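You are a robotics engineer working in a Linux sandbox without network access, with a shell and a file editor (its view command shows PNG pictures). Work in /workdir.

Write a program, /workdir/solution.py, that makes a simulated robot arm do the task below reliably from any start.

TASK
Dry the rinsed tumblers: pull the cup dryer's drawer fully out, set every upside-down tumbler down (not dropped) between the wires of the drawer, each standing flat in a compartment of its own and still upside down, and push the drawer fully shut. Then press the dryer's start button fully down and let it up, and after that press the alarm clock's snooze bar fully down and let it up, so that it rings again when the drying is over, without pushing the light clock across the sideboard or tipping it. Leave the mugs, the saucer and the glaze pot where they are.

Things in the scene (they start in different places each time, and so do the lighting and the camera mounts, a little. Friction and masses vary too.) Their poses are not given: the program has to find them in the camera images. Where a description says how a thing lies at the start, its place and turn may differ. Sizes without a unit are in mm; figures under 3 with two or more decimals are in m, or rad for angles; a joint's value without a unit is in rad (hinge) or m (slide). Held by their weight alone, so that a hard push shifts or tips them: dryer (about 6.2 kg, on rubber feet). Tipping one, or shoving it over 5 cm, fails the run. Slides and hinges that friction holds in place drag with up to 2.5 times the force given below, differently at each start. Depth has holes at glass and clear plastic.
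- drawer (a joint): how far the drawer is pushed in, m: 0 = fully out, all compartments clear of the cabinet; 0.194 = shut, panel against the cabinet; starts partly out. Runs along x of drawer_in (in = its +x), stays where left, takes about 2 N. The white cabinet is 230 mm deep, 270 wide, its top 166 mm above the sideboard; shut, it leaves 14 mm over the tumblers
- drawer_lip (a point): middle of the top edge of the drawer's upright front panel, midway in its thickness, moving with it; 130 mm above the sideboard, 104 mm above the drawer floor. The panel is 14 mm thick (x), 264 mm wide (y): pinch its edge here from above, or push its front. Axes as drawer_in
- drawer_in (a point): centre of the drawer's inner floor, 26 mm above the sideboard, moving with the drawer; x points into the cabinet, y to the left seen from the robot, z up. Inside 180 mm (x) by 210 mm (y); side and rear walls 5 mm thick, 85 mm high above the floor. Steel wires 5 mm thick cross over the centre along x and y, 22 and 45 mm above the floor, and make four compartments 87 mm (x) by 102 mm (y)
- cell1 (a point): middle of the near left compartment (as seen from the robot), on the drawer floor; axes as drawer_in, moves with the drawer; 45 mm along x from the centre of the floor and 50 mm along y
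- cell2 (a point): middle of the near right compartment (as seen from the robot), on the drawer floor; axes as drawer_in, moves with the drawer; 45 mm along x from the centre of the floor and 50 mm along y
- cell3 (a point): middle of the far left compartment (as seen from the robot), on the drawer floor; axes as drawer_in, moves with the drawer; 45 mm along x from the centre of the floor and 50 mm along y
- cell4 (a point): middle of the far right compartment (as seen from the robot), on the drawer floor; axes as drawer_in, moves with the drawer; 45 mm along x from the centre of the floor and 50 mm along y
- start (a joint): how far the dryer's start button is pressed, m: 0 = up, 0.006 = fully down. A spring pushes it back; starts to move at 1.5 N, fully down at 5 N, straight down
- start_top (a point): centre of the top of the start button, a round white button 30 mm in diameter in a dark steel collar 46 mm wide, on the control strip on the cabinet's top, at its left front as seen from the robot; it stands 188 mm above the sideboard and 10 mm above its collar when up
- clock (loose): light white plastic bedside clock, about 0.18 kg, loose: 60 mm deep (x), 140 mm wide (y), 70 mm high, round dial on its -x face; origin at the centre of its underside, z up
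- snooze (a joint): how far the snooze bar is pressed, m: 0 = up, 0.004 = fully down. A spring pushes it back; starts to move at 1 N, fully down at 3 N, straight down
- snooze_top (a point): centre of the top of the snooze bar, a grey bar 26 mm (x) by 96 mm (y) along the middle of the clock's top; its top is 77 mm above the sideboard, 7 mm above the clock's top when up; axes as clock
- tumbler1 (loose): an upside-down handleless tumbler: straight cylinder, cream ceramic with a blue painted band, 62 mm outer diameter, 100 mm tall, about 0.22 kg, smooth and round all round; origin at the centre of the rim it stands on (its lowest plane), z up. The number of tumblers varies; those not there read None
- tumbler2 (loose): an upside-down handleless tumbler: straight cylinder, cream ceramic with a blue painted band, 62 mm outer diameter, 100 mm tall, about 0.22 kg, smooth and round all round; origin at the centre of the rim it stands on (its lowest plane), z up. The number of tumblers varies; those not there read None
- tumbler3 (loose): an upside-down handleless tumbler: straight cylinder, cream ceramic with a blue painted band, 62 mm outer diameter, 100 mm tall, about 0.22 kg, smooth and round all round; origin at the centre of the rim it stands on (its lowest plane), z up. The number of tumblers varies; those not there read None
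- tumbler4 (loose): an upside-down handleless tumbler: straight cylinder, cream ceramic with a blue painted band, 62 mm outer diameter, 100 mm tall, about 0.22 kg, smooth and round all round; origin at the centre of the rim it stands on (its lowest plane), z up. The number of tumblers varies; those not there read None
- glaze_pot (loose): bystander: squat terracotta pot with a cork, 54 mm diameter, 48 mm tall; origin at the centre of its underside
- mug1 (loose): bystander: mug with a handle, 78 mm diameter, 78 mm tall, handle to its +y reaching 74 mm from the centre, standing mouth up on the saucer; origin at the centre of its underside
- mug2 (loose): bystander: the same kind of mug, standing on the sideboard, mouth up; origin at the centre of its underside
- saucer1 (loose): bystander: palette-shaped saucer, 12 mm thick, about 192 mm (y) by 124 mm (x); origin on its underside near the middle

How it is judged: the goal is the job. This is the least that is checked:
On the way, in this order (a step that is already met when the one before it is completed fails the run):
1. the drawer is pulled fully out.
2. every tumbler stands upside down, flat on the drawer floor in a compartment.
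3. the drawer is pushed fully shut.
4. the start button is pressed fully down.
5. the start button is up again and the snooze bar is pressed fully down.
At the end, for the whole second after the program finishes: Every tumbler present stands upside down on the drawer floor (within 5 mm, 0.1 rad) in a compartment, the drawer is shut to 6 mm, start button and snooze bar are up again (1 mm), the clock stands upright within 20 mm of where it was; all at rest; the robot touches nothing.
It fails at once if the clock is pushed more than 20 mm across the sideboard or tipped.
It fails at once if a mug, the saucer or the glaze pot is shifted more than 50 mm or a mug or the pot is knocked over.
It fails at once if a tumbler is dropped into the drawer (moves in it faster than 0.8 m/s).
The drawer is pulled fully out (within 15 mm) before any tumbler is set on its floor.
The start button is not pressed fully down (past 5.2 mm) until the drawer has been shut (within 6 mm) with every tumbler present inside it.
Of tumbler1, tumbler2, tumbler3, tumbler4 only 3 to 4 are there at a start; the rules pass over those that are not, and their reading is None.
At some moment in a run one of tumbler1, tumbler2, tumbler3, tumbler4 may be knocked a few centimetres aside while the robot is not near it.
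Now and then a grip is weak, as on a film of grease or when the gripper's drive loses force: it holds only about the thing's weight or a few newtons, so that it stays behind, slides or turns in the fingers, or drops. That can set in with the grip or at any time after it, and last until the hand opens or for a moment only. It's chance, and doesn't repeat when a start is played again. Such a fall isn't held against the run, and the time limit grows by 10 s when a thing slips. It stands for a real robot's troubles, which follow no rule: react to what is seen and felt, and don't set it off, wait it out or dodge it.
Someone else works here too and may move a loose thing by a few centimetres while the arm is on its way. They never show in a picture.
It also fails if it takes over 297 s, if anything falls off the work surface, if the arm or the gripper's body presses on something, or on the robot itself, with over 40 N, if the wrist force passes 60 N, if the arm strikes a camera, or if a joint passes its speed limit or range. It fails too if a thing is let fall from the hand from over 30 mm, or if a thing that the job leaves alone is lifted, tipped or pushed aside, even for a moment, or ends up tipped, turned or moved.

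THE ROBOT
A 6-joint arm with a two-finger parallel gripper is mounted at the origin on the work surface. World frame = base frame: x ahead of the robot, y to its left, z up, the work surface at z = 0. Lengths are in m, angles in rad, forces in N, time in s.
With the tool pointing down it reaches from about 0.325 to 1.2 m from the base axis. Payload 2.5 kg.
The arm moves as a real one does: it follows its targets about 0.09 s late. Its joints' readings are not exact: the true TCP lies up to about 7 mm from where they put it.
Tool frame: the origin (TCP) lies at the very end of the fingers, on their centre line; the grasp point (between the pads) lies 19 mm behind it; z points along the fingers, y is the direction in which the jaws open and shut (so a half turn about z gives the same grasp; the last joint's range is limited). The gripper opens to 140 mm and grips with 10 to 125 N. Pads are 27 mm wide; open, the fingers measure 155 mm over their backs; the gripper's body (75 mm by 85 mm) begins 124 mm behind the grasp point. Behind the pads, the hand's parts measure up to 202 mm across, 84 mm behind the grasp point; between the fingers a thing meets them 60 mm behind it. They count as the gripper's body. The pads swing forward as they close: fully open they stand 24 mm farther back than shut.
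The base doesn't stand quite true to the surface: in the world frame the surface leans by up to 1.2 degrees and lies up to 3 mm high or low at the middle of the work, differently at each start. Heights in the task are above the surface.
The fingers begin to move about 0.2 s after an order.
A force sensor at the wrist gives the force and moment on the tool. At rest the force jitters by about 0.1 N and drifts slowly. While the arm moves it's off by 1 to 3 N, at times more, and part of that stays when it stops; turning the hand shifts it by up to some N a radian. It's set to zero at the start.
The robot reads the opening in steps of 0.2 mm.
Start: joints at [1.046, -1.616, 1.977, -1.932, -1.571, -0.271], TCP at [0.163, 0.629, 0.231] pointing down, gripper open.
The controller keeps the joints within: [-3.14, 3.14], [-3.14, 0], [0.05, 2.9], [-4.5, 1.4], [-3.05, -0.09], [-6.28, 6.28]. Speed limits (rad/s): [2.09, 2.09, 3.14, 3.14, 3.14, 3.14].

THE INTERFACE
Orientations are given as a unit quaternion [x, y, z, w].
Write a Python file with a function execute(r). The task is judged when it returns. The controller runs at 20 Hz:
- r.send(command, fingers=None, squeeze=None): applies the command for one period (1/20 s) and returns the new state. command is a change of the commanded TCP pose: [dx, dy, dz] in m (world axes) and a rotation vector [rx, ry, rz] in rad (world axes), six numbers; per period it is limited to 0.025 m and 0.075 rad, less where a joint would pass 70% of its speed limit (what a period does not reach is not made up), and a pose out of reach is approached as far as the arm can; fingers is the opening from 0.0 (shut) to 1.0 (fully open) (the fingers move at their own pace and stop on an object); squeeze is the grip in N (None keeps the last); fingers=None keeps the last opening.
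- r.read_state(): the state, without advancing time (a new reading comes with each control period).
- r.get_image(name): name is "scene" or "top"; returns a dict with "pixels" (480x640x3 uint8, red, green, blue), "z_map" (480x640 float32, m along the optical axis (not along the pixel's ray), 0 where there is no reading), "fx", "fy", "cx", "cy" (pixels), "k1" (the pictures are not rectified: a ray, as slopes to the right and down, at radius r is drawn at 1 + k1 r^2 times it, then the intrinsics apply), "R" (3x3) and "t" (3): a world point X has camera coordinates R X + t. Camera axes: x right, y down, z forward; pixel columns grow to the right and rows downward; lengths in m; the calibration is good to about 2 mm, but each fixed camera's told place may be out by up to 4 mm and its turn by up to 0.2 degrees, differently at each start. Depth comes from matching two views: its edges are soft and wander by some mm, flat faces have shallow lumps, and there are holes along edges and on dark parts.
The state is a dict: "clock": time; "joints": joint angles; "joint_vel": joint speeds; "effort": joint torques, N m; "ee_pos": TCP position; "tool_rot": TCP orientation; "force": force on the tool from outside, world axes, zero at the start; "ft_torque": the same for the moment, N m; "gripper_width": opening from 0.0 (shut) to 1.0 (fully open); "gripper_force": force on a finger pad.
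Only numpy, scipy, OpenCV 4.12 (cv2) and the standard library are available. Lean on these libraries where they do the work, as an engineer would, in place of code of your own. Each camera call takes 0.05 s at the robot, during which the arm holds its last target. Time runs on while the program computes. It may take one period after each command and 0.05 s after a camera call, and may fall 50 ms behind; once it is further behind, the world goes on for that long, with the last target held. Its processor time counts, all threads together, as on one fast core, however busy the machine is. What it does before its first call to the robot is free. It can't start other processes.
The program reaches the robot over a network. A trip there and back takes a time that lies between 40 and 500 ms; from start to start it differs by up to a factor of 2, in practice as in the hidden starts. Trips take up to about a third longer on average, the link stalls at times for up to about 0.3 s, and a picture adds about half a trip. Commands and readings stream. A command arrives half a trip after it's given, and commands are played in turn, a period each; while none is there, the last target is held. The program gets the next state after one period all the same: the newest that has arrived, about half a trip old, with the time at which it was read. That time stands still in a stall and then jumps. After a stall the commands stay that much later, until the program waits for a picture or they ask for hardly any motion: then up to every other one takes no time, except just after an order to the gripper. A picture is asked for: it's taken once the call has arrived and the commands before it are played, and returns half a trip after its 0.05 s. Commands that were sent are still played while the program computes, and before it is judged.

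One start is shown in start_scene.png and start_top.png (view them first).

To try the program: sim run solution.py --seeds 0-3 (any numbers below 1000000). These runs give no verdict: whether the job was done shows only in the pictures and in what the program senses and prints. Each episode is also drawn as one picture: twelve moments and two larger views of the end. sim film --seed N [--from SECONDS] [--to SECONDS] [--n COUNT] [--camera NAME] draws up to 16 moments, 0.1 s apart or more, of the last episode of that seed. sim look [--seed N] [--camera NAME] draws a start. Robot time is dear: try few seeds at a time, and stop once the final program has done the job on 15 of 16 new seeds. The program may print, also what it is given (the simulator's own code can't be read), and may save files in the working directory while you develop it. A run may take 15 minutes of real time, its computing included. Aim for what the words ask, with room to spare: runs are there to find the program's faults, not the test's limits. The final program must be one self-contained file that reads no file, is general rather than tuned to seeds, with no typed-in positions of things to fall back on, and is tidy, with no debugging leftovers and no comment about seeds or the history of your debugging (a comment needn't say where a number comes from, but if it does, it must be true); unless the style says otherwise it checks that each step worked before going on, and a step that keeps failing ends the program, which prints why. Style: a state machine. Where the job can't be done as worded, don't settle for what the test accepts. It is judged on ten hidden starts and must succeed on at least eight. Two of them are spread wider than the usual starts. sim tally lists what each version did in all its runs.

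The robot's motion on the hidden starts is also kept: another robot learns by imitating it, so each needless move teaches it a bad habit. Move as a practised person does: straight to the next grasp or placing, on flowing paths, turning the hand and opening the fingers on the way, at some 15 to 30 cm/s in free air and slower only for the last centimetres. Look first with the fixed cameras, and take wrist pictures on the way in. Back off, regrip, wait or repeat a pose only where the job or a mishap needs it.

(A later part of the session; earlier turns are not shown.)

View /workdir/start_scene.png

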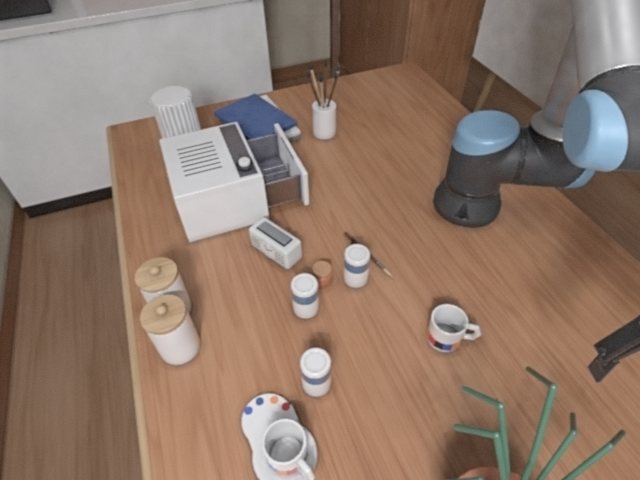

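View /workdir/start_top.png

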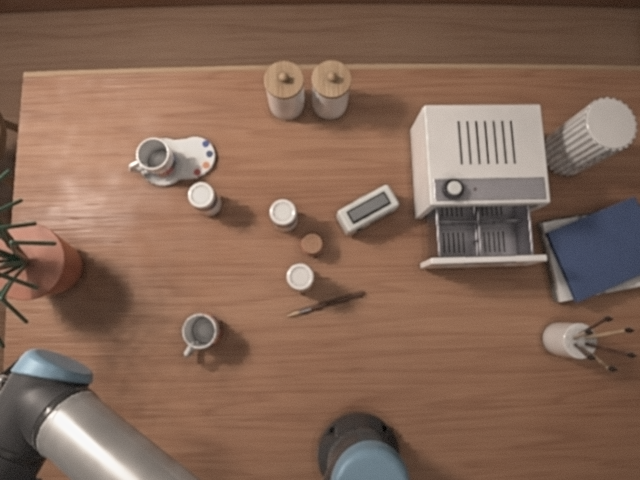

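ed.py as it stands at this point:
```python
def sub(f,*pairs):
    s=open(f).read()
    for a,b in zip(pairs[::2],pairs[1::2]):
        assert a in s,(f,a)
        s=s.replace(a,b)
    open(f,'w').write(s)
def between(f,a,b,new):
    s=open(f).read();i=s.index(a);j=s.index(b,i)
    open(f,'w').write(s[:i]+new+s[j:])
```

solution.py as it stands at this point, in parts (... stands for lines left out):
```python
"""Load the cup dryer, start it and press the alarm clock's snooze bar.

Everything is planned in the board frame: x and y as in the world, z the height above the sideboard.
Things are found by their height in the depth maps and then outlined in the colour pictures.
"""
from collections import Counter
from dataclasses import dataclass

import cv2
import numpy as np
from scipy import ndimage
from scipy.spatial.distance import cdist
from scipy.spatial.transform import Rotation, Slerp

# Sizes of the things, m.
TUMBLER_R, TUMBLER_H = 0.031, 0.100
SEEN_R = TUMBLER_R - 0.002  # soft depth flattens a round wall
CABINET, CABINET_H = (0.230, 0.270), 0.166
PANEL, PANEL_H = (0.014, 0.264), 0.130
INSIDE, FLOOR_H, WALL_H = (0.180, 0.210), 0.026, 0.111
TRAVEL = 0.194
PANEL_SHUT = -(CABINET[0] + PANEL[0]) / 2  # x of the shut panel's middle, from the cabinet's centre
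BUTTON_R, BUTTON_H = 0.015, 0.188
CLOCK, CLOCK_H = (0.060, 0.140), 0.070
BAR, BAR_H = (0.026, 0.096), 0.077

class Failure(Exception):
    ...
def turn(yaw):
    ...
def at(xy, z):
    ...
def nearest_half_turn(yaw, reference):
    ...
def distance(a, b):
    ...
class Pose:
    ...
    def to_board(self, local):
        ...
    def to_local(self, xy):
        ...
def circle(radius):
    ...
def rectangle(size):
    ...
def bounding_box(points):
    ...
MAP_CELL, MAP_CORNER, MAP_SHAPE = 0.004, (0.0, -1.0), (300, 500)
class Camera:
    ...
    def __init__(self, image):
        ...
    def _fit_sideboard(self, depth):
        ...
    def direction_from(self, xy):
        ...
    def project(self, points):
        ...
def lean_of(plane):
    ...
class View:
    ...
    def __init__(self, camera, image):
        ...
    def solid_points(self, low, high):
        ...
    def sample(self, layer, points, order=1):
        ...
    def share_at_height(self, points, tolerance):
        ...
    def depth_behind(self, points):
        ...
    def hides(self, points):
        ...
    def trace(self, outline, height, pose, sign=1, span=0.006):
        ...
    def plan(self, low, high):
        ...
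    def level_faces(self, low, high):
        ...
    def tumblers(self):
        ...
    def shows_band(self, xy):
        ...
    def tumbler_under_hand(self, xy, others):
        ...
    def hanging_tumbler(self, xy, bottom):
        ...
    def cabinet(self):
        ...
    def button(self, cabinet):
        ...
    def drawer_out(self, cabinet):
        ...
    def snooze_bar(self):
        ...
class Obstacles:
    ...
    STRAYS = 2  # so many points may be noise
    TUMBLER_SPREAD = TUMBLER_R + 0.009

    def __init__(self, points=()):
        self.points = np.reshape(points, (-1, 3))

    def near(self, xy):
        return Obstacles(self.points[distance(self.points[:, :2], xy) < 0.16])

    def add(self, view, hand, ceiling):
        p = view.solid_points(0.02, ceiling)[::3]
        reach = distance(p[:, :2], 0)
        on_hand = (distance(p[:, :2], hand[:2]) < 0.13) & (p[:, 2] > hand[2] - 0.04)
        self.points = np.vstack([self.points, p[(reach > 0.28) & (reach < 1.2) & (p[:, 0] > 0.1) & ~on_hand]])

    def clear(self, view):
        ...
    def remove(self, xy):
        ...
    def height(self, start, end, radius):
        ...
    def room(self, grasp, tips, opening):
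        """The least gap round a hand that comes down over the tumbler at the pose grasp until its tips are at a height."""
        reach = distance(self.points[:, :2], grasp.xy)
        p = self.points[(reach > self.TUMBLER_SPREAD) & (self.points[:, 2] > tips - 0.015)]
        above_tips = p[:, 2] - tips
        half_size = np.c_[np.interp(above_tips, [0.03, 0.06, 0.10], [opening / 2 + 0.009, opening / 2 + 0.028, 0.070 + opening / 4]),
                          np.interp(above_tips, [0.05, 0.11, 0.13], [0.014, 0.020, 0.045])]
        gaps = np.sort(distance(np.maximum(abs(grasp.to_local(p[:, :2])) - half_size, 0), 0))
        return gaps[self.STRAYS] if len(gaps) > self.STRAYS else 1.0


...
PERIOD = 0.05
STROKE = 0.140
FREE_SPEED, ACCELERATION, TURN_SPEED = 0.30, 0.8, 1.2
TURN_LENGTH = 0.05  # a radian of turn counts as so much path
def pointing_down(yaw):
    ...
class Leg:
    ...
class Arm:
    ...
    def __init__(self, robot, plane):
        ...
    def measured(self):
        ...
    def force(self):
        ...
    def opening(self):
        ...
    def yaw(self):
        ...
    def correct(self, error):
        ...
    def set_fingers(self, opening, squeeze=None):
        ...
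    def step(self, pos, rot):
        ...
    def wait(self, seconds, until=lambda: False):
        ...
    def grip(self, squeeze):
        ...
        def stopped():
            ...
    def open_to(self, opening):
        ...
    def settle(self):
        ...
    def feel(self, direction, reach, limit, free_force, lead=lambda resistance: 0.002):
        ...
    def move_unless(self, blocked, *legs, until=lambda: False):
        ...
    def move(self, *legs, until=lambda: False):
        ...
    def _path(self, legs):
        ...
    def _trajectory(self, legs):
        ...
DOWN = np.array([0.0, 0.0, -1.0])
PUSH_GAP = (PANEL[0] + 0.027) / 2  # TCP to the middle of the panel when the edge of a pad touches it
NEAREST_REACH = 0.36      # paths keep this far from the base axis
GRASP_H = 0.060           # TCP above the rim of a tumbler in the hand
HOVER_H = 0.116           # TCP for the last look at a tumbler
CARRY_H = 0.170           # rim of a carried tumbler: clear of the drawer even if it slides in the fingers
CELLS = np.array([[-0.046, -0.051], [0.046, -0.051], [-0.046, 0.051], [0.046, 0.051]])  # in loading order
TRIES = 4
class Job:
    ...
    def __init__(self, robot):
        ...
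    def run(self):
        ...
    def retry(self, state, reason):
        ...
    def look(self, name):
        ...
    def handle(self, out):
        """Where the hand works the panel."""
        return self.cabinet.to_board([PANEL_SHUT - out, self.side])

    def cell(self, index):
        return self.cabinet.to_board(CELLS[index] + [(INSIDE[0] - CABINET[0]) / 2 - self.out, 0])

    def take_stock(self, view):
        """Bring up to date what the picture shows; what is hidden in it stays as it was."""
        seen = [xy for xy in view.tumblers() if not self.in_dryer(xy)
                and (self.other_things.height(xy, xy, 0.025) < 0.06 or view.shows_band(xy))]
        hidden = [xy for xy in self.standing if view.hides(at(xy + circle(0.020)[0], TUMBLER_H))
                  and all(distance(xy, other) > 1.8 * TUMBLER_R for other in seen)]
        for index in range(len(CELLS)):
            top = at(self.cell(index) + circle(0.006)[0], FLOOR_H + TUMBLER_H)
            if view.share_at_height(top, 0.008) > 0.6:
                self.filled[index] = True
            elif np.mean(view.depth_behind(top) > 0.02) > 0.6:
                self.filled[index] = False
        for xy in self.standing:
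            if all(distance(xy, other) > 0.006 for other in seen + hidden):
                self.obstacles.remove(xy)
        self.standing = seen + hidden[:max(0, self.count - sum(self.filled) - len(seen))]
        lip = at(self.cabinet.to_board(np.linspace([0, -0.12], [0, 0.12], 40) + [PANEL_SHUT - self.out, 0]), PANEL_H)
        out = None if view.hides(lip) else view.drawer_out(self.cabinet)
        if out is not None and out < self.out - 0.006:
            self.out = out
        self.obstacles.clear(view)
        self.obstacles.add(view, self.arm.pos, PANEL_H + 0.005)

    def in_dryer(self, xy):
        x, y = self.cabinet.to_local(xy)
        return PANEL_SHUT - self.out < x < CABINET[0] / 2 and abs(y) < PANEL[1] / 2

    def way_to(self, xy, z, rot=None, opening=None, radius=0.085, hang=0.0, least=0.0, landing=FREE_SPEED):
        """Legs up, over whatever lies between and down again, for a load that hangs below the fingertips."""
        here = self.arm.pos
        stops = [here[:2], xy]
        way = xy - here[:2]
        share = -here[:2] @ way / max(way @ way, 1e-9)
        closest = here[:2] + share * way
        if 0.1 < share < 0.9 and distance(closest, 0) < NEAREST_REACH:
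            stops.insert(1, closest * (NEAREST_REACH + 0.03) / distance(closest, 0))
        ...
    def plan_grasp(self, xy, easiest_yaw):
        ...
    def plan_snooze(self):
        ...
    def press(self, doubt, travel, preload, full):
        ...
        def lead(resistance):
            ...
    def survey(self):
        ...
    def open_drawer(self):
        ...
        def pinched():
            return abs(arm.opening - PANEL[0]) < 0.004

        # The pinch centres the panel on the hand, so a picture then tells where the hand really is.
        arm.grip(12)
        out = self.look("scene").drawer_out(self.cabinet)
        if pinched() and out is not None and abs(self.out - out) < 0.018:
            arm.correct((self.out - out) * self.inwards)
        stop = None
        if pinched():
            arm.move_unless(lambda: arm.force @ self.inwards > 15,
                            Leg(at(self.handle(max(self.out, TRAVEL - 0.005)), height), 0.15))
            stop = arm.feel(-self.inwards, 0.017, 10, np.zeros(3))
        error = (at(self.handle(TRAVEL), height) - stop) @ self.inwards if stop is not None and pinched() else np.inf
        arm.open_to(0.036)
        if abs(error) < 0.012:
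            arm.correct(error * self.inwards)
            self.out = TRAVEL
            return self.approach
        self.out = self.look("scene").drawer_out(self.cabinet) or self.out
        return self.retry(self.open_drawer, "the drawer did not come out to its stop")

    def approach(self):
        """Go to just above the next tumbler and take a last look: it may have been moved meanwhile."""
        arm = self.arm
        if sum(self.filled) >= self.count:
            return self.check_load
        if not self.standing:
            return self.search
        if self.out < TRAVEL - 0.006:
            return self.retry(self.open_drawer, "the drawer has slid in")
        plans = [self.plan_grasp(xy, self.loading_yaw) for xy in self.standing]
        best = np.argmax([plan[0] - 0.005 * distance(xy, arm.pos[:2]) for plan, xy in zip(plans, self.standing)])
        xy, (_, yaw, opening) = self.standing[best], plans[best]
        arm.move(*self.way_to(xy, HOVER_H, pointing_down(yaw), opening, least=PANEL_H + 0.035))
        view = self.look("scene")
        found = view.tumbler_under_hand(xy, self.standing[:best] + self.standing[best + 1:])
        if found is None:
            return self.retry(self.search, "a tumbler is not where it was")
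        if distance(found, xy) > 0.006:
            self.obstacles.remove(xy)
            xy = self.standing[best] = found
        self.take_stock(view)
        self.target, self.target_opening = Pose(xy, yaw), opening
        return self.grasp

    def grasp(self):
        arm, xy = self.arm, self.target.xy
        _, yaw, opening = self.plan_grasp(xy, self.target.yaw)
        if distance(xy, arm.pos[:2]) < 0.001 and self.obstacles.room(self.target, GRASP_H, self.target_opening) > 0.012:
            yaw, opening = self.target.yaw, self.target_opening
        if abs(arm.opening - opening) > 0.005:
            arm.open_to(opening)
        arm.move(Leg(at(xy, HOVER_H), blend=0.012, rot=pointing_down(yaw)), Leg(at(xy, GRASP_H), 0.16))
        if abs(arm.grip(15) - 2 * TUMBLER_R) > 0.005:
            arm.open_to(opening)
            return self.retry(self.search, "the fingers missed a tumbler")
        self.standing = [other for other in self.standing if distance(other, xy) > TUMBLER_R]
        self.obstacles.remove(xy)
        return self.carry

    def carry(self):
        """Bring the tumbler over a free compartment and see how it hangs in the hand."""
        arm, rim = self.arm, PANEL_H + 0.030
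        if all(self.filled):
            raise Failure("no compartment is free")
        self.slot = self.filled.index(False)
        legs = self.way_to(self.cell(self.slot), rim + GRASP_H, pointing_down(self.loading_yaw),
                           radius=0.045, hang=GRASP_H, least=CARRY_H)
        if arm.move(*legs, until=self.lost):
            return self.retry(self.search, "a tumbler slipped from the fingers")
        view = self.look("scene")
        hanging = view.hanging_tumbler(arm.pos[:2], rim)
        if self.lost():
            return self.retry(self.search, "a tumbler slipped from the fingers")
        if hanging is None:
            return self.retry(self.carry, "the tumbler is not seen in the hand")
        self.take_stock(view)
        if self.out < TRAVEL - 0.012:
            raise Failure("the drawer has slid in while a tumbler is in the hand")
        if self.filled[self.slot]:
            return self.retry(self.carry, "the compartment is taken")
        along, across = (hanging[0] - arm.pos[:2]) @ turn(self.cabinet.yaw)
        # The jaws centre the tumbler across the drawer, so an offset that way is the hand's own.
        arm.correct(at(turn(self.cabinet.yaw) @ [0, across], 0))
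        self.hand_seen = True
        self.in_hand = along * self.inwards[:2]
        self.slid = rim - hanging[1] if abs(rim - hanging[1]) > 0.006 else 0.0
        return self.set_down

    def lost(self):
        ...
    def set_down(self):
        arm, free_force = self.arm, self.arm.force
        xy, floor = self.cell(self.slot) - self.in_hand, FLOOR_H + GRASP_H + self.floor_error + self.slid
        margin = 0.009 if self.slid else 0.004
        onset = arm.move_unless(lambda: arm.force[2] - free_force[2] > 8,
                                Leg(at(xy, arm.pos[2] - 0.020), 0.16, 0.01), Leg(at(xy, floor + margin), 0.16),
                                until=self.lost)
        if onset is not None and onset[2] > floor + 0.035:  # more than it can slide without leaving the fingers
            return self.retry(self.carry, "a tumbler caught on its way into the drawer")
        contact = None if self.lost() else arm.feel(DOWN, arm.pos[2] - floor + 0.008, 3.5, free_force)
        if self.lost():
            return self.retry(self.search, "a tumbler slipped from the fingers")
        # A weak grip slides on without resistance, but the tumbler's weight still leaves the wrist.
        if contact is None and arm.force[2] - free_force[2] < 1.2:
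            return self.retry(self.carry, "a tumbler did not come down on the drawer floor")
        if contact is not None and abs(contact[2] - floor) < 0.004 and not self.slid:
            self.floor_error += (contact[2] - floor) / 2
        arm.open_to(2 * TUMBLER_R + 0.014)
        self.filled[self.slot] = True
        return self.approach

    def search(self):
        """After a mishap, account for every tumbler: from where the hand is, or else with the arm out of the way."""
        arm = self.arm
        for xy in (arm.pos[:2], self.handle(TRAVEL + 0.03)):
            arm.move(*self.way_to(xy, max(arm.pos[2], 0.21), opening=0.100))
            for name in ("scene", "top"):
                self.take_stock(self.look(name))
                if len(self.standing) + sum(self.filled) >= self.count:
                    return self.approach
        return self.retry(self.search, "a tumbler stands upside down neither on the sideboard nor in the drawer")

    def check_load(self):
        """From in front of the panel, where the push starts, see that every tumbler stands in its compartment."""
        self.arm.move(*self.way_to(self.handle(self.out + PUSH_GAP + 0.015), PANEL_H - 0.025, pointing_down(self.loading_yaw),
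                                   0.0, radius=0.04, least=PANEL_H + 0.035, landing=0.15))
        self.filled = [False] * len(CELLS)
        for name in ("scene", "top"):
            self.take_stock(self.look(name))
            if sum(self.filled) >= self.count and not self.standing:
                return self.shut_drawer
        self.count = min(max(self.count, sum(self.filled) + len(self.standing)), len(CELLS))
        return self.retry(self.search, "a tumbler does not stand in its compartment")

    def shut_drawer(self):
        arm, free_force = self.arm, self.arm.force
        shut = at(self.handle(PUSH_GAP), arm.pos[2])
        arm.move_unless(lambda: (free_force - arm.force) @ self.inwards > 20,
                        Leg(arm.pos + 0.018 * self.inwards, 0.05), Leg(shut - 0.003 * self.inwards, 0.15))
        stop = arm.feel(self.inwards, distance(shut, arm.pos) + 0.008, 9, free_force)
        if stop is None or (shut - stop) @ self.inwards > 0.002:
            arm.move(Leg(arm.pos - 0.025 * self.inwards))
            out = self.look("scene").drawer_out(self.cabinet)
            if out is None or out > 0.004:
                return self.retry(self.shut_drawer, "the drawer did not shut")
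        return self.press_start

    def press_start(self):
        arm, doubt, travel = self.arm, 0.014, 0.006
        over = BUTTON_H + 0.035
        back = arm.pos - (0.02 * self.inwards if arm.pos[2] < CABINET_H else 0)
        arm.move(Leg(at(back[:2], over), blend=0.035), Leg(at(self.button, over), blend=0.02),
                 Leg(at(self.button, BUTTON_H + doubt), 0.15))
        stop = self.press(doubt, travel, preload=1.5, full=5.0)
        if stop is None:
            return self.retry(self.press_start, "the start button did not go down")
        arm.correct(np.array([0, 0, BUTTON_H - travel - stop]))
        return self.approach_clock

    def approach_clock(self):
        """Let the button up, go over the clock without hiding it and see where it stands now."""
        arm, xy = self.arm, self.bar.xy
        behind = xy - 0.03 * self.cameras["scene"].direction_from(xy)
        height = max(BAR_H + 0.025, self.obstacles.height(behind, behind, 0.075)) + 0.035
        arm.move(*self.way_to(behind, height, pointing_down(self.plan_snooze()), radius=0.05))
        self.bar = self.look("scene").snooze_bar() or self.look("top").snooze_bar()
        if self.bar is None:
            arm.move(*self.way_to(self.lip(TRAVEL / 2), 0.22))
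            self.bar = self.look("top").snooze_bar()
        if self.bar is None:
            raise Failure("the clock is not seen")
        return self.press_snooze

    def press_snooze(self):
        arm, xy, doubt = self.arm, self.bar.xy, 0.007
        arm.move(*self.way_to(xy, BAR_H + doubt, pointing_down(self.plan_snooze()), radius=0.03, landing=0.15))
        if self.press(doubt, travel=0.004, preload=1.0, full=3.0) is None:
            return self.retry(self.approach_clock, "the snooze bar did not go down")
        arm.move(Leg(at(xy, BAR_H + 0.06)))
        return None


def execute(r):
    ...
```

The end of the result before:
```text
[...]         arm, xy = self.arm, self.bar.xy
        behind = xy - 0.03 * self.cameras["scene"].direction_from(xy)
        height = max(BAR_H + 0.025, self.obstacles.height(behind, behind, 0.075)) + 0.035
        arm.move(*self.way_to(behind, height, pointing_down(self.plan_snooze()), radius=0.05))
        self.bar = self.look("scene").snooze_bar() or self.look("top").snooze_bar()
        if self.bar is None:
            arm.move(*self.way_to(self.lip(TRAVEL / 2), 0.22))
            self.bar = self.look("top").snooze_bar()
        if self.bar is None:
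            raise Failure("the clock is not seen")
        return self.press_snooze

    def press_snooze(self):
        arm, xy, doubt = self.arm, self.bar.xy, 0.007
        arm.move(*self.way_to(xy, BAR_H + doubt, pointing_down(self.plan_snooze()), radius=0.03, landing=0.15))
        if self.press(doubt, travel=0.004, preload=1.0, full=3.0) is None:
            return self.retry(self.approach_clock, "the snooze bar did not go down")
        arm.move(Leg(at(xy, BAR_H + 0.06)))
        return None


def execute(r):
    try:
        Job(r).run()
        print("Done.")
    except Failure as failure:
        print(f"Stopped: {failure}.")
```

```bash
cd /workdir; python3 - <<'E'
from ed import *
sub('solution.py','self.lip(TRAVEL / 2)','self.handle(TRAVEL / 2)',
'''        half_size = np.c_[np.interp(above_tips, [0.03, 0.06, 0.10], [opening / 2 + 0.009, opening / 2 + 0.028, 0.070 + opening / 4]),
''','''        pad, joint, knuckle = opening / 2 + 0.009, opening / 2 + 0.028, opening / 4 + 0.070
        half_size = np.c_[np.interp(above_tips, [0.03, 0.06, 0.10], [pad, joint, knuckle]),
''','''        self.arm.move(*self.way_to(self.handle(self.out + PUSH_GAP + 0.015), PANEL_H - 0.025, pointing_down(self.loading_yaw),
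                                   0.0, radius''','''        start = self.handle(self.out + PUSH_GAP + 0.015)
        self.arm.move(*self.way_to(start, PANEL_H - 0.025, pointing_down(self.loading_yaw), opening=0.0,
                                   radius''',
'    def approach(self):','    def approach(self, just_seen=False):',
'''        if found is None:
            return self.retry(self.search, "a tumbler is not where it was")
        if distance''','''        if found is None and not just_seen:
            return self.retry(self.search, "a tumbler is not seen under the hand")
        if found is not None and distance''',
'''>= self.count:
                    return self.approach
''','''>= self.count:
                    return partial(self.approach, just_seen=True)
''','import dataclass\n','import dataclass\nfrom functools import partial\n',
'self.arm, 0.014, 0.006','self.arm, 0.015, 0.006',
'''            self.out = TRAVEL
''','''            self.out = TRAVEL
            print("Drawer pulled out to its stop.")
''','''        self.filled[self.slot] = True
''','''        self.filled[self.slot] = True
        print(f"Tumbler set down; floor felt {1000 * (arm.pos[2] - floor):+.0f} mm from where it was expected.")
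''','''        return self.press_start

''','''        print("Drawer shut.")
        return self.press_start

''','''        return self.approach_clock

''','''        print("Start button pressed to its stop.")
        return self.approach_clock

''','''BAR_H + 0.06)))
''','''BAR_H + 0.06)))
        print("Snooze bar pressed to its stop and let up.")
''','''                return self.shut_drawer
        self.count''','''                print(f"All {self.count} tumblers are seen standing in compartments.")
                return self.shut_drawer
        self.count''')
import re,ast
s=open('solution.py').read();t=ast.parse(s)
for c in [n for n in t.body if isinstance(n,ast.ClassDef)]:
    A=[n for n in ast.walk(c) if isinstance(n,ast.Attribute) and getattr(n.value,'id','')=='self']
    d={n.attr for n in A if isinstance(n.ctx,ast.Store)}|{n.name for n in c.body if isinstance(n,ast.FunctionDef)}
    print(c.name,{n.attr for n in A}-d,[x for x in d if len(re.findall(r'\b'+x+r'\b',s))<2])
    if c.name=='Arm':print(set(re.findall(r'\barm\.(\w+)',s))-d)
E
sim run solution.py --seeds 100-107 | grep -v drawn
```

```text
Failure set() []
Pose {'xy', 'yaw'} []
Camera set() []
View set() []
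Obstacles {'TUMBLER_SPREAD', 'STRAYS'} []
Leg set() []
Arm set() []
set()
Job set() []
seed 100: ran (69.06 s, 0.4 s of it while the program computed)
  peaks (forces smoothed over 0.04 s; joint_speed as a share of its limit): {'wrist_N': 33.06, 'joint_speed': 0.49}; upsets: ['tumbler4 knocked at 7.1 s']
  printed:
    Drawer pulled out to its stop.
    Trying again: the fingers missed a tumbler.
    Tumbler set down; floor felt -0 mm from where it was expected.
    Tumbler set down; floor felt -1 mm from where it was expected.
    Tumbler set down; floor felt +1 mm from where it was expected.
    Tumbler set down; floor felt -0 mm from where it was expected.
    All 4 tumblers are seen standing in compartments.
    Drawer shut.
    Start button pressed to its stop.
    Snooze bar pressed to its stop and let up.
    Done.
seed 101: ran (65.25 s, 0.12 s of it while the program computed)
  peaks (forces smoothed over 0.04 s; joint_speed as a share of its limit): {'wrist_N': 23.41, 'joint_speed': 0.39}; upsets: ['tumbler1 knocked at 26.4 s']
  printed:
    Drawer pulled out to its stop.
    Tumbler set down; floor felt -0 mm from where it was expected.
    Tumbler set down; floor felt -0 mm from where it was expected.
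    Tumbler set down; floor felt +0 mm from where it was expected.
    Tumbler set down; floor felt -0 mm from where it was expected.
    All 4 tumblers are seen standing in compartments.
    Drawer shut.
    Start button pressed to its stop.
    Snooze bar pressed to its stop and let up.
    Done.
seed 102: ran (52.47 s, 0.18 s of it while the program computed)
  peaks (forces smoothed over 0.04 s; joint_speed as a share of its limit): {'wrist_N': 23.92, 'joint_speed': 0.43}; upsets: ['tumbler1 was moved 26 mm at 2.9 s', 'tumbler2 knocked at 9.4 s']
  printed:
    Drawer pulled out to its stop.
    Tumbler set down; floor felt -0 mm from where it was expected.
    Tumbler set down; floor felt +1 mm from where it was expected.
    Tumbler set down; floor felt +1 mm from where it was expected.
    All 3 tumblers are seen standing in compartments.
    Drawer shut.
    Start button pressed to its stop.
    Snooze bar pressed to its stop and let up.
    Done.
seed 103: ran (53.91 s, 0.07 s of it while the program computed)
  peaks (forces smoothed over 0.04 s; joint_speed as a share of its limit): {'wrist_N': 20.63, 'joint_speed': 0.43}; upsets: ['tumbler1 was moved 18 mm at 2.7 s', 'tumbler2 knocked at 20.3 s']
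  printed:
    Drawer pulled out to its stop.
    Tumbler set down; floor felt +1 mm from where it was expected.
    Tumbler set down; floor felt +1 mm from where it was expected.
    Tumbler set down; floor felt +0 mm from where it was expected.
    All 3 tumblers are seen standing in compartments.
    Drawer shut.
    Start button pressed to its stop.
    Snooze bar pressed to its stop and let up.
    Done.
seed 104: ran (67.6 s, 0.42 s of it while the program computed)
  peaks (forces smoothed over 0.04 s; joint_speed as a share of its limit): {'wrist_N': 25.03, 'joint_speed': 0.39}; upsets: ['tumbler1 knocked at 28.5 s']
  printed:
    Drawer pulled out to its stop.
    Tumbler set down; floor felt +0 mm from where it was expected.
    Tumbler set down; floor felt -0 mm from where it was expected.
    Trying again: a tumbler slipped from the fingers.
    Tumbler set down; floor felt -0 mm from where it was expected.
    Tumbler set down; floor felt -0 mm from where it was expected.
    All 4 tumblers are seen standing in compartments.
    Drawer shut.
    Start button pressed to its stop.
    Snooze bar pressed to its stop and let up.
    Done.
seed 105: ran (67.89 s, 0.17 s of it while the program computed)
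  peaks (forces smoothed over 0.04 s; joint_speed as a share of its limit): {'wrist_N': 24.01, 'joint_speed': 0.41}; upsets: ['tumbler1 was moved 29 mm at 2.5 s', 'tumbler2 knocked at 30.8 s']
  printed:
    Drawer pulled out to its stop.
    Tumbler set down; floor felt +1 mm from where it was expected.
    Tumbler set down; floor felt +1 mm from where it was expected.
    Tumbler set down; floor felt -3 mm from where it was expected.
    Tumbler set down; floor felt -0 mm from where it was expected.
    All 4 tumblers are seen standing in compartments.
    Drawer shut.
    Start button pressed to its stop.
    Snooze bar pressed to its stop and let up.
    Done.
seed 106: ran (67.48 s, 0.31 s of it while the program computed)
  peaks (forces smoothed over 0.04 s; joint_speed as a share of its limit): {'wrist_N': 23.7, 'joint_speed': 0.35}; upsets: ['tumbler2 knocked at 39.2 s']
  printed:
    Drawer pulled out to its stop.
    Tumbler set down; floor felt +1 mm from where it was expected.
    Tumbler set down; floor felt +0 mm from where it was expected.
    Tumbler set down; floor felt +0 mm from where it was expected.
    Trying again: a tumbler slipped from the fingers.
    Tumbler set down; floor felt +0 mm from where it was expected.
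    All 4 tumblers are seen standing in compartments.
    Drawer shut.
    Start button pressed to its stop.
    Snooze bar pressed to its stop and let up.
    Done.
seed 107: ran (56.59 s, 0.07 s of it while the program computed)
  peaks (forces smoothed over 0.04 s; joint_speed as a share of its limit): {'wrist_N': 20.41, 'joint_speed': 0.38}; upsets: ['tumbler3 knocked at 48.0 s']
  printed:
    Drawer pulled out to its stop.
    Tumbler set down; floor felt -0 mm from where it was expected.
    Tumbler set down; floor felt -1 mm from where it was expected.
    Trying again: a tumbler slipped from the fingers.
    Tumbler set down; floor felt -0 mm from where it was expected.
    All 3 tumblers are seen standing in compartments.
    Drawer shut.
    Start button pressed to its stop.
    Snooze bar pressed to its stop and let up.
    Done.
8 run
```

```bash
cd /workdir; sim film --seed 100 --from 9.5 --to 17 --n 16 | tee o.txt; cp $(grep -o '/workdir/pics/[^ ]*png' o.txt|head -1) a.png; sim tally | tail -4
```

View /workdir/a.png

```text
picture: /workdir/pics/part_0_100.png
version 6, dev.py: 6 runs, on seeds 8-13; peak wrist force 24 N, highest fall 5 mm, largest shift of a thing to be left alone 0 mm
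version 7, dev.py: 7 runs, on seeds 2,14-19; peak wrist force 27 N, highest fall 0 mm, largest shift of a thing to be left alone 0 mm
version 8, dev.py: 1 runs, on seeds 18; peak wrist force 23 N, highest fall 0 mm, largest shift of a thing to be left alone 0 mm
version 9, solution.py as it stands: 8 runs, on seeds 100-107; peak wrist force 33 N, highest fall 0 mm, largest shift of a thing to be left alone 0 mm
```

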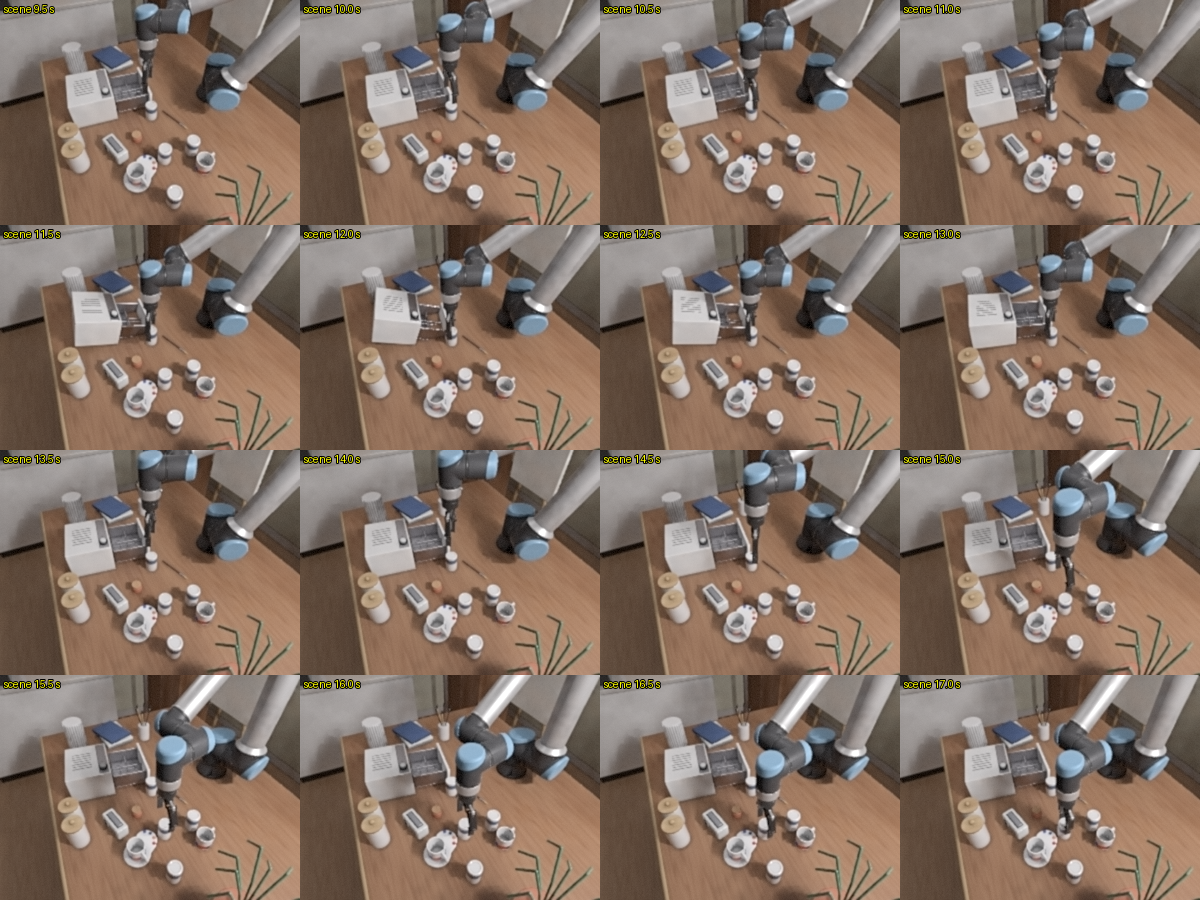

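```bash
cd /workdir; python3 - <<'E'
from ed import *
sub('solution.py','''        self.obstacles.add(view, self.arm.pos, PANEL_H + 0.005)
''','''        self.obstacles.add(view, self.arm.pos, PANEL_H + 0.005)
        self.map_known_shapes()

    def map_known_shapes(self):
        """Enter the top edges of the drawer and the tumblers as obstacles: pictures miss what is near the hand."""
        across, along = np.linspace(-0.5, 0.5, 100), np.linspace(0, self.out, 80)
        panel = PANEL_SHUT - self.out
        for side in (-0.5, 0.5):
            edge = np.c_[np.full_like(across, panel + side * PANEL[0]), across * PANEL[1]]
            wall = np.c_[panel + along, np.full_like(along, side * (INSIDE[1] + 2 * WALL))]
            self.obstacles.extend(at(self.cabinet.to_board(edge), PANEL_H))
            self.obstacles.extend(at(self.cabinet.to_board(wall), WALL_H))
        for xy in self.standing:
            self.obstacles.extend(at(xy + circle(TUMBLER_R)[0], TUMBLER_H))
''','''            self.out = TRAVEL
''','''            self.out = TRAVEL
            self.map_known_shapes()
''','INSIDE, FLOOR_H, WALL_H = (0.180, 0.210), 0.026, 0.111','INSIDE, FLOOR_H = (0.180, 0.210), 0.026\nWALL, WALL_H = 0.005, 0.111',
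'''        self.points = np.vstack([self.points, p[(reach > 0.28) & (reach < 1.2) & (p[:, 0] > 0.1) & ~on_hand]])
''','''        self.extend(p[(reach > 0.28) & (reach < 1.2) & (p[:, 0] > 0.1) & ~on_hand])
''','''    def add(self, view, hand, ceiling):
''','''    def extend(self, points):
        self.points = np.vstack([self.points, points])

    def add(self, view, hand, ceiling):
        """Take in what a picture shows below a ceiling, leaving out the robot's base and hand."""
''',
'''    def take_stock(self, view):
        """Bring up to date what the picture shows; what is hidden in it stays as it was."""
''','''    def take_stock(self, view, under_hand=None):
        """Bring up to date what the picture shows; what is hidden in it stays as it was."""
''','''        hidden = [xy for xy in self.standing if''','''        if under_hand is not None:
            seen = [xy for xy in seen if distance(xy, under_hand) > TUMBLER_R] + [under_hand]
        hidden = [xy for xy in self.standing if''',
'''        self.take_stock(view)
        self.target,''','''        self.take_stock(view, under_hand=xy)
        self.target,''',
'''        arm.move(Leg(at(xy, HOVER_H), blend=0.012, rot=pointing_down(yaw)), Leg(at(xy, GRASP_H), 0.16))
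''','''        free_force = arm.force
        onset = arm.move_unless(lambda: arm.force[2] - free_force[2] > 10,
                                Leg(at(xy, HOVER_H), blend=0.012, rot=pointing_down(yaw)), Leg(at(xy, GRASP_H), 0.16))
        if onset is not None:
            return self.retry(self.search, "the fingers came down on something")
''')
E
sim run solution.py --seeds 100 | grep -v drawn; sim film --seed 100 --from 9 --to 48 --n 16 | tee o.txt; cp $(grep -o '/workdir/pics/[^ ]*png' o.txt|head -1) a.png
```

View /workdir/a.png

```text
seed 100: ran (62.08 s, 0.33 s of it while the program computed)
  peaks (forces smoothed over 0.04 s; joint_speed as a share of its limit): {'wrist_N': 20.27, 'joint_speed': 0.45}; upsets: ['tumbler4 knocked at 7.1 s']
  printed:
    Drawer pulled out to its stop.
    Tumbler set down; floor felt -0 mm from where it was expected.
    Tumbler set down; floor felt -1 mm from where it was expected.
    Tumbler set down; floor felt +1 mm from where it was expected.
    Tumbler set down; floor felt +0 mm from where it was expected.
    All 4 tumblers are seen standing in compartments.
    Drawer shut.
    Start button pressed to its stop.
    Snooze bar pressed to its stop and let up.
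    Done.
1 run
picture: /workdir/pics/part_1_100.png
```

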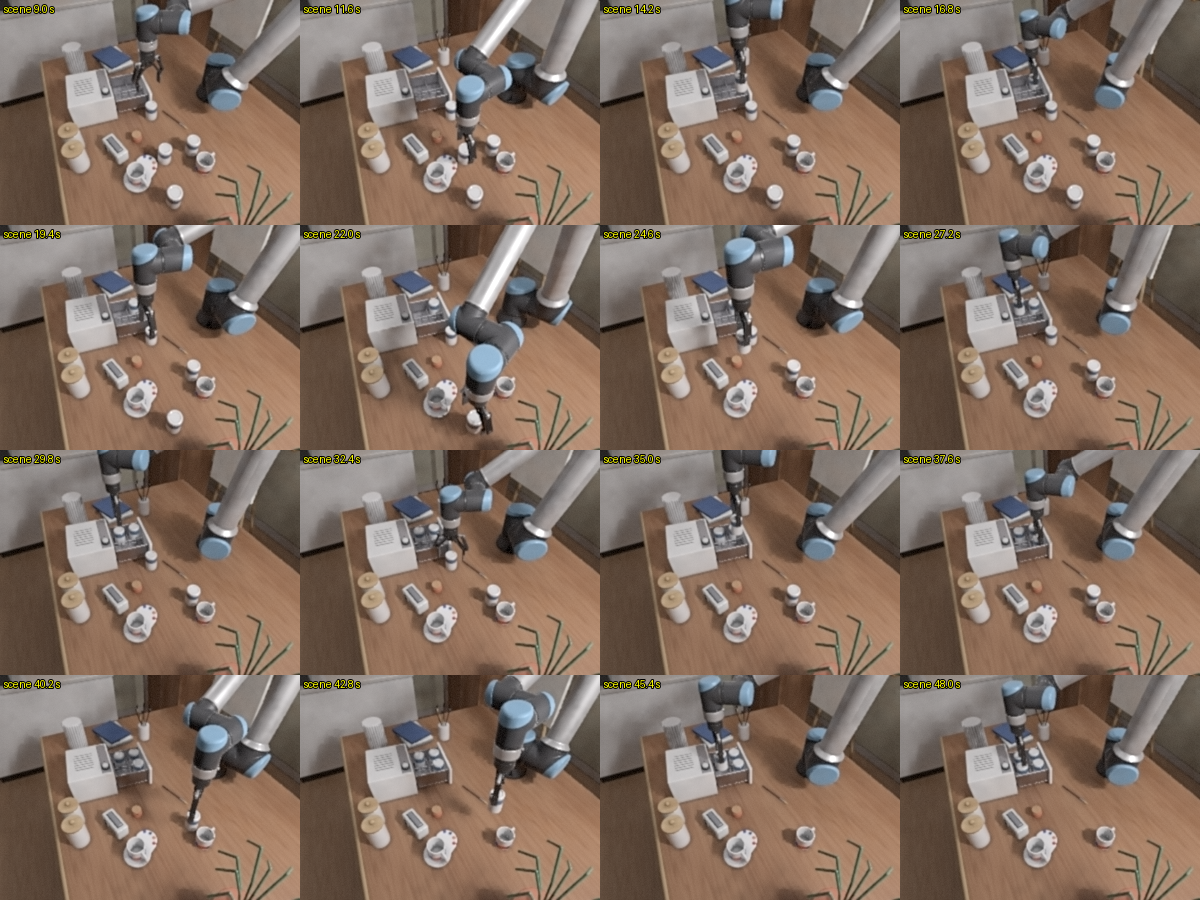

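```bash
cd /workdir; cat > short.sh <<'E'
grep -v -e drawn -e printed: | sed -e 's/Tumbler set down; floor felt//; s/ mm from where.*//; s/  peaks (.*limit)://' | tr -s '\n ' ' ' | sed 's/seed /\nseed /g'
E
sim run solution.py --seeds 200-207 | tee f1.txt | sh short.sh
```

```text

seed 200: ran (65.55 s, 0.28 s of it while the program computed) {'wrist_N': 20.49, 'joint_speed': 0.4} Drawer pulled out to its stop. +5 -2 +0 -0 All 4 tumblers are seen standing in compartments. Drawer shut. Start button pressed to its stop. Snooze bar pressed to its stop and let up. Done. 
seed 201: ran (68.61 s, 0.41 s of it while the program computed) {'wrist_N': 21.97, 'joint_speed': 0.4}; upsets: ['tumbler3 knocked at 9.4 s'] Drawer pulled out to its stop. Trying again: a tumbler slipped from the fingers. +0 +1 +0 -0 All 4 tumblers are seen standing in compartments. Drawer shut. Start button pressed to its stop. Snooze bar pressed to its stop and let up. Done. 
seed 202: ran (54.61 s, 0.27 s of it while the program computed) {'wrist_N': 22.16, 'joint_speed': 0.4}; upsets: ['tumbler1 knocked at 29.5 s'] Drawer pulled out to its stop. -1 -0 -0 All 3 tumblers are seen standing in compartments. Drawer shut. Start button pressed to its stop. Snooze bar pressed to its stop and let up. Done. 
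seed 203: ran (60.29 s, 0.28 s of it while the program computed) {'wrist_N': 33.19, 'joint_speed': 0.44}; upsets: ['tumbler1 was moved 23 mm at 3.2 s', 'tumbler4 knocked at 12.8 s'] Drawer pulled out to its stop. +6 +0 +1 +0 All 4 tumblers are seen standing in compartments. Drawer shut. Start button pressed to its stop. Snooze bar pressed to its stop and let up. Done. 
seed 204: ran (52.41 s, 0.17 s of it while the program computed) {'wrist_N': 21.28, 'joint_speed': 0.38}; upsets: ['tumbler2 knocked at 22.2 s'] Drawer pulled out to its stop. +0 +0 +0 All 3 tumblers are seen standing in compartments. Drawer shut. Start button pressed to its stop. Snooze bar pressed to its stop and let up. Done. 
seed 205: ran (52.28 s, 0.27 s of it while the program computed) {'wrist_N': 22.29, 'joint_speed': 0.53}; upsets: ['tumbler1 was moved 21 mm at 11.7 s', 'tumbler1 knocked at 11.7 s'] Drawer pulled out to its stop. +1 +0 +0 All 3 tumblers are seen standing in compartments. Drawer shut. Start button pressed to its stop. Snooze bar pressed to its stop and let up. Done. 
seed 206: ran (55.98 s, 0.35 s of it while the program computed) {'wrist_N': 22.89, 'joint_speed': 0.37}; upsets: ['tumbler1 was moved 22 mm at 20.8 s', 'tumbler2 knocked at 52.0 s'] Drawer pulled out to its stop. +0 Trying again: a tumbler slipped from the fingers. +0 +0 All 3 tumblers are seen standing in compartments. Drawer shut. Start button pressed to its stop. Snooze bar pressed to its stop and let up. Done. 
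seed 207: ran (53.92 s, 0.25 s of it while the program computed) {'wrist_N': 25.53, 'joint_speed': 0.37}; upsets: ['tumbler1 was moved 16 mm at 2.7 s', 'tumbler2 knocked at 40.0 s'] Drawer pulled out to its stop. +0 +0 -0 All 3 tumblers are seen standing in compartments. Drawer shut. Start button pressed to its stop. Snooze bar pressed to its stop and let up. Done. 8 run
```

```bash
cd /workdir; sim film --seed 203 --from 10 --to 17.5 --n 16 | tee o.txt; cp $(grep -o '/workdir/pics/[^ ]*png' o.txt|head -1) a.png
cat solution.py log.py | sed 's/^        self.filled\[self.slot\] = True/        print(contact,floor,onset,self.slid,self.in_hand); return None/' > dev.py; sim run dev.py --seeds 200,203 | grep -v drawn
```

View /workdir/a.png

```text
picture: /workdir/pics/part_2_203.png
seed 200: ran (19.97 s, 0.15 s of it while the program computed)
  peaks (forces smoothed over 0.04 s; joint_speed as a share of its limit): {'wrist_N': 20.15, 'joint_speed': 0.4}
  printed:
    Drawer pulled out to its stop.
    [ 0.4437 -0.2695  0.0859] 0.086 None 0.0 [-0.0002  0.    ]
    Done.
    log 175
seed 203: ran (20.35 s, 0.08 s of it while the program computed)
  peaks (forces smoothed over 0.04 s; joint_speed as a share of its limit): {'wrist_N': 21.43, 'joint_speed': 0.36}; upsets: ['tumbler1 was moved 23 mm at 3.2 s', 'tumbler4 knocked at 12.8 s']
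  printed:
    Drawer pulled out to its stop.
    [ 0.4928 -0.2268  0.0872] 0.086 None 0.0 [ 0.0035 -0.0002]
    Done.
    log 64957
2 run
```

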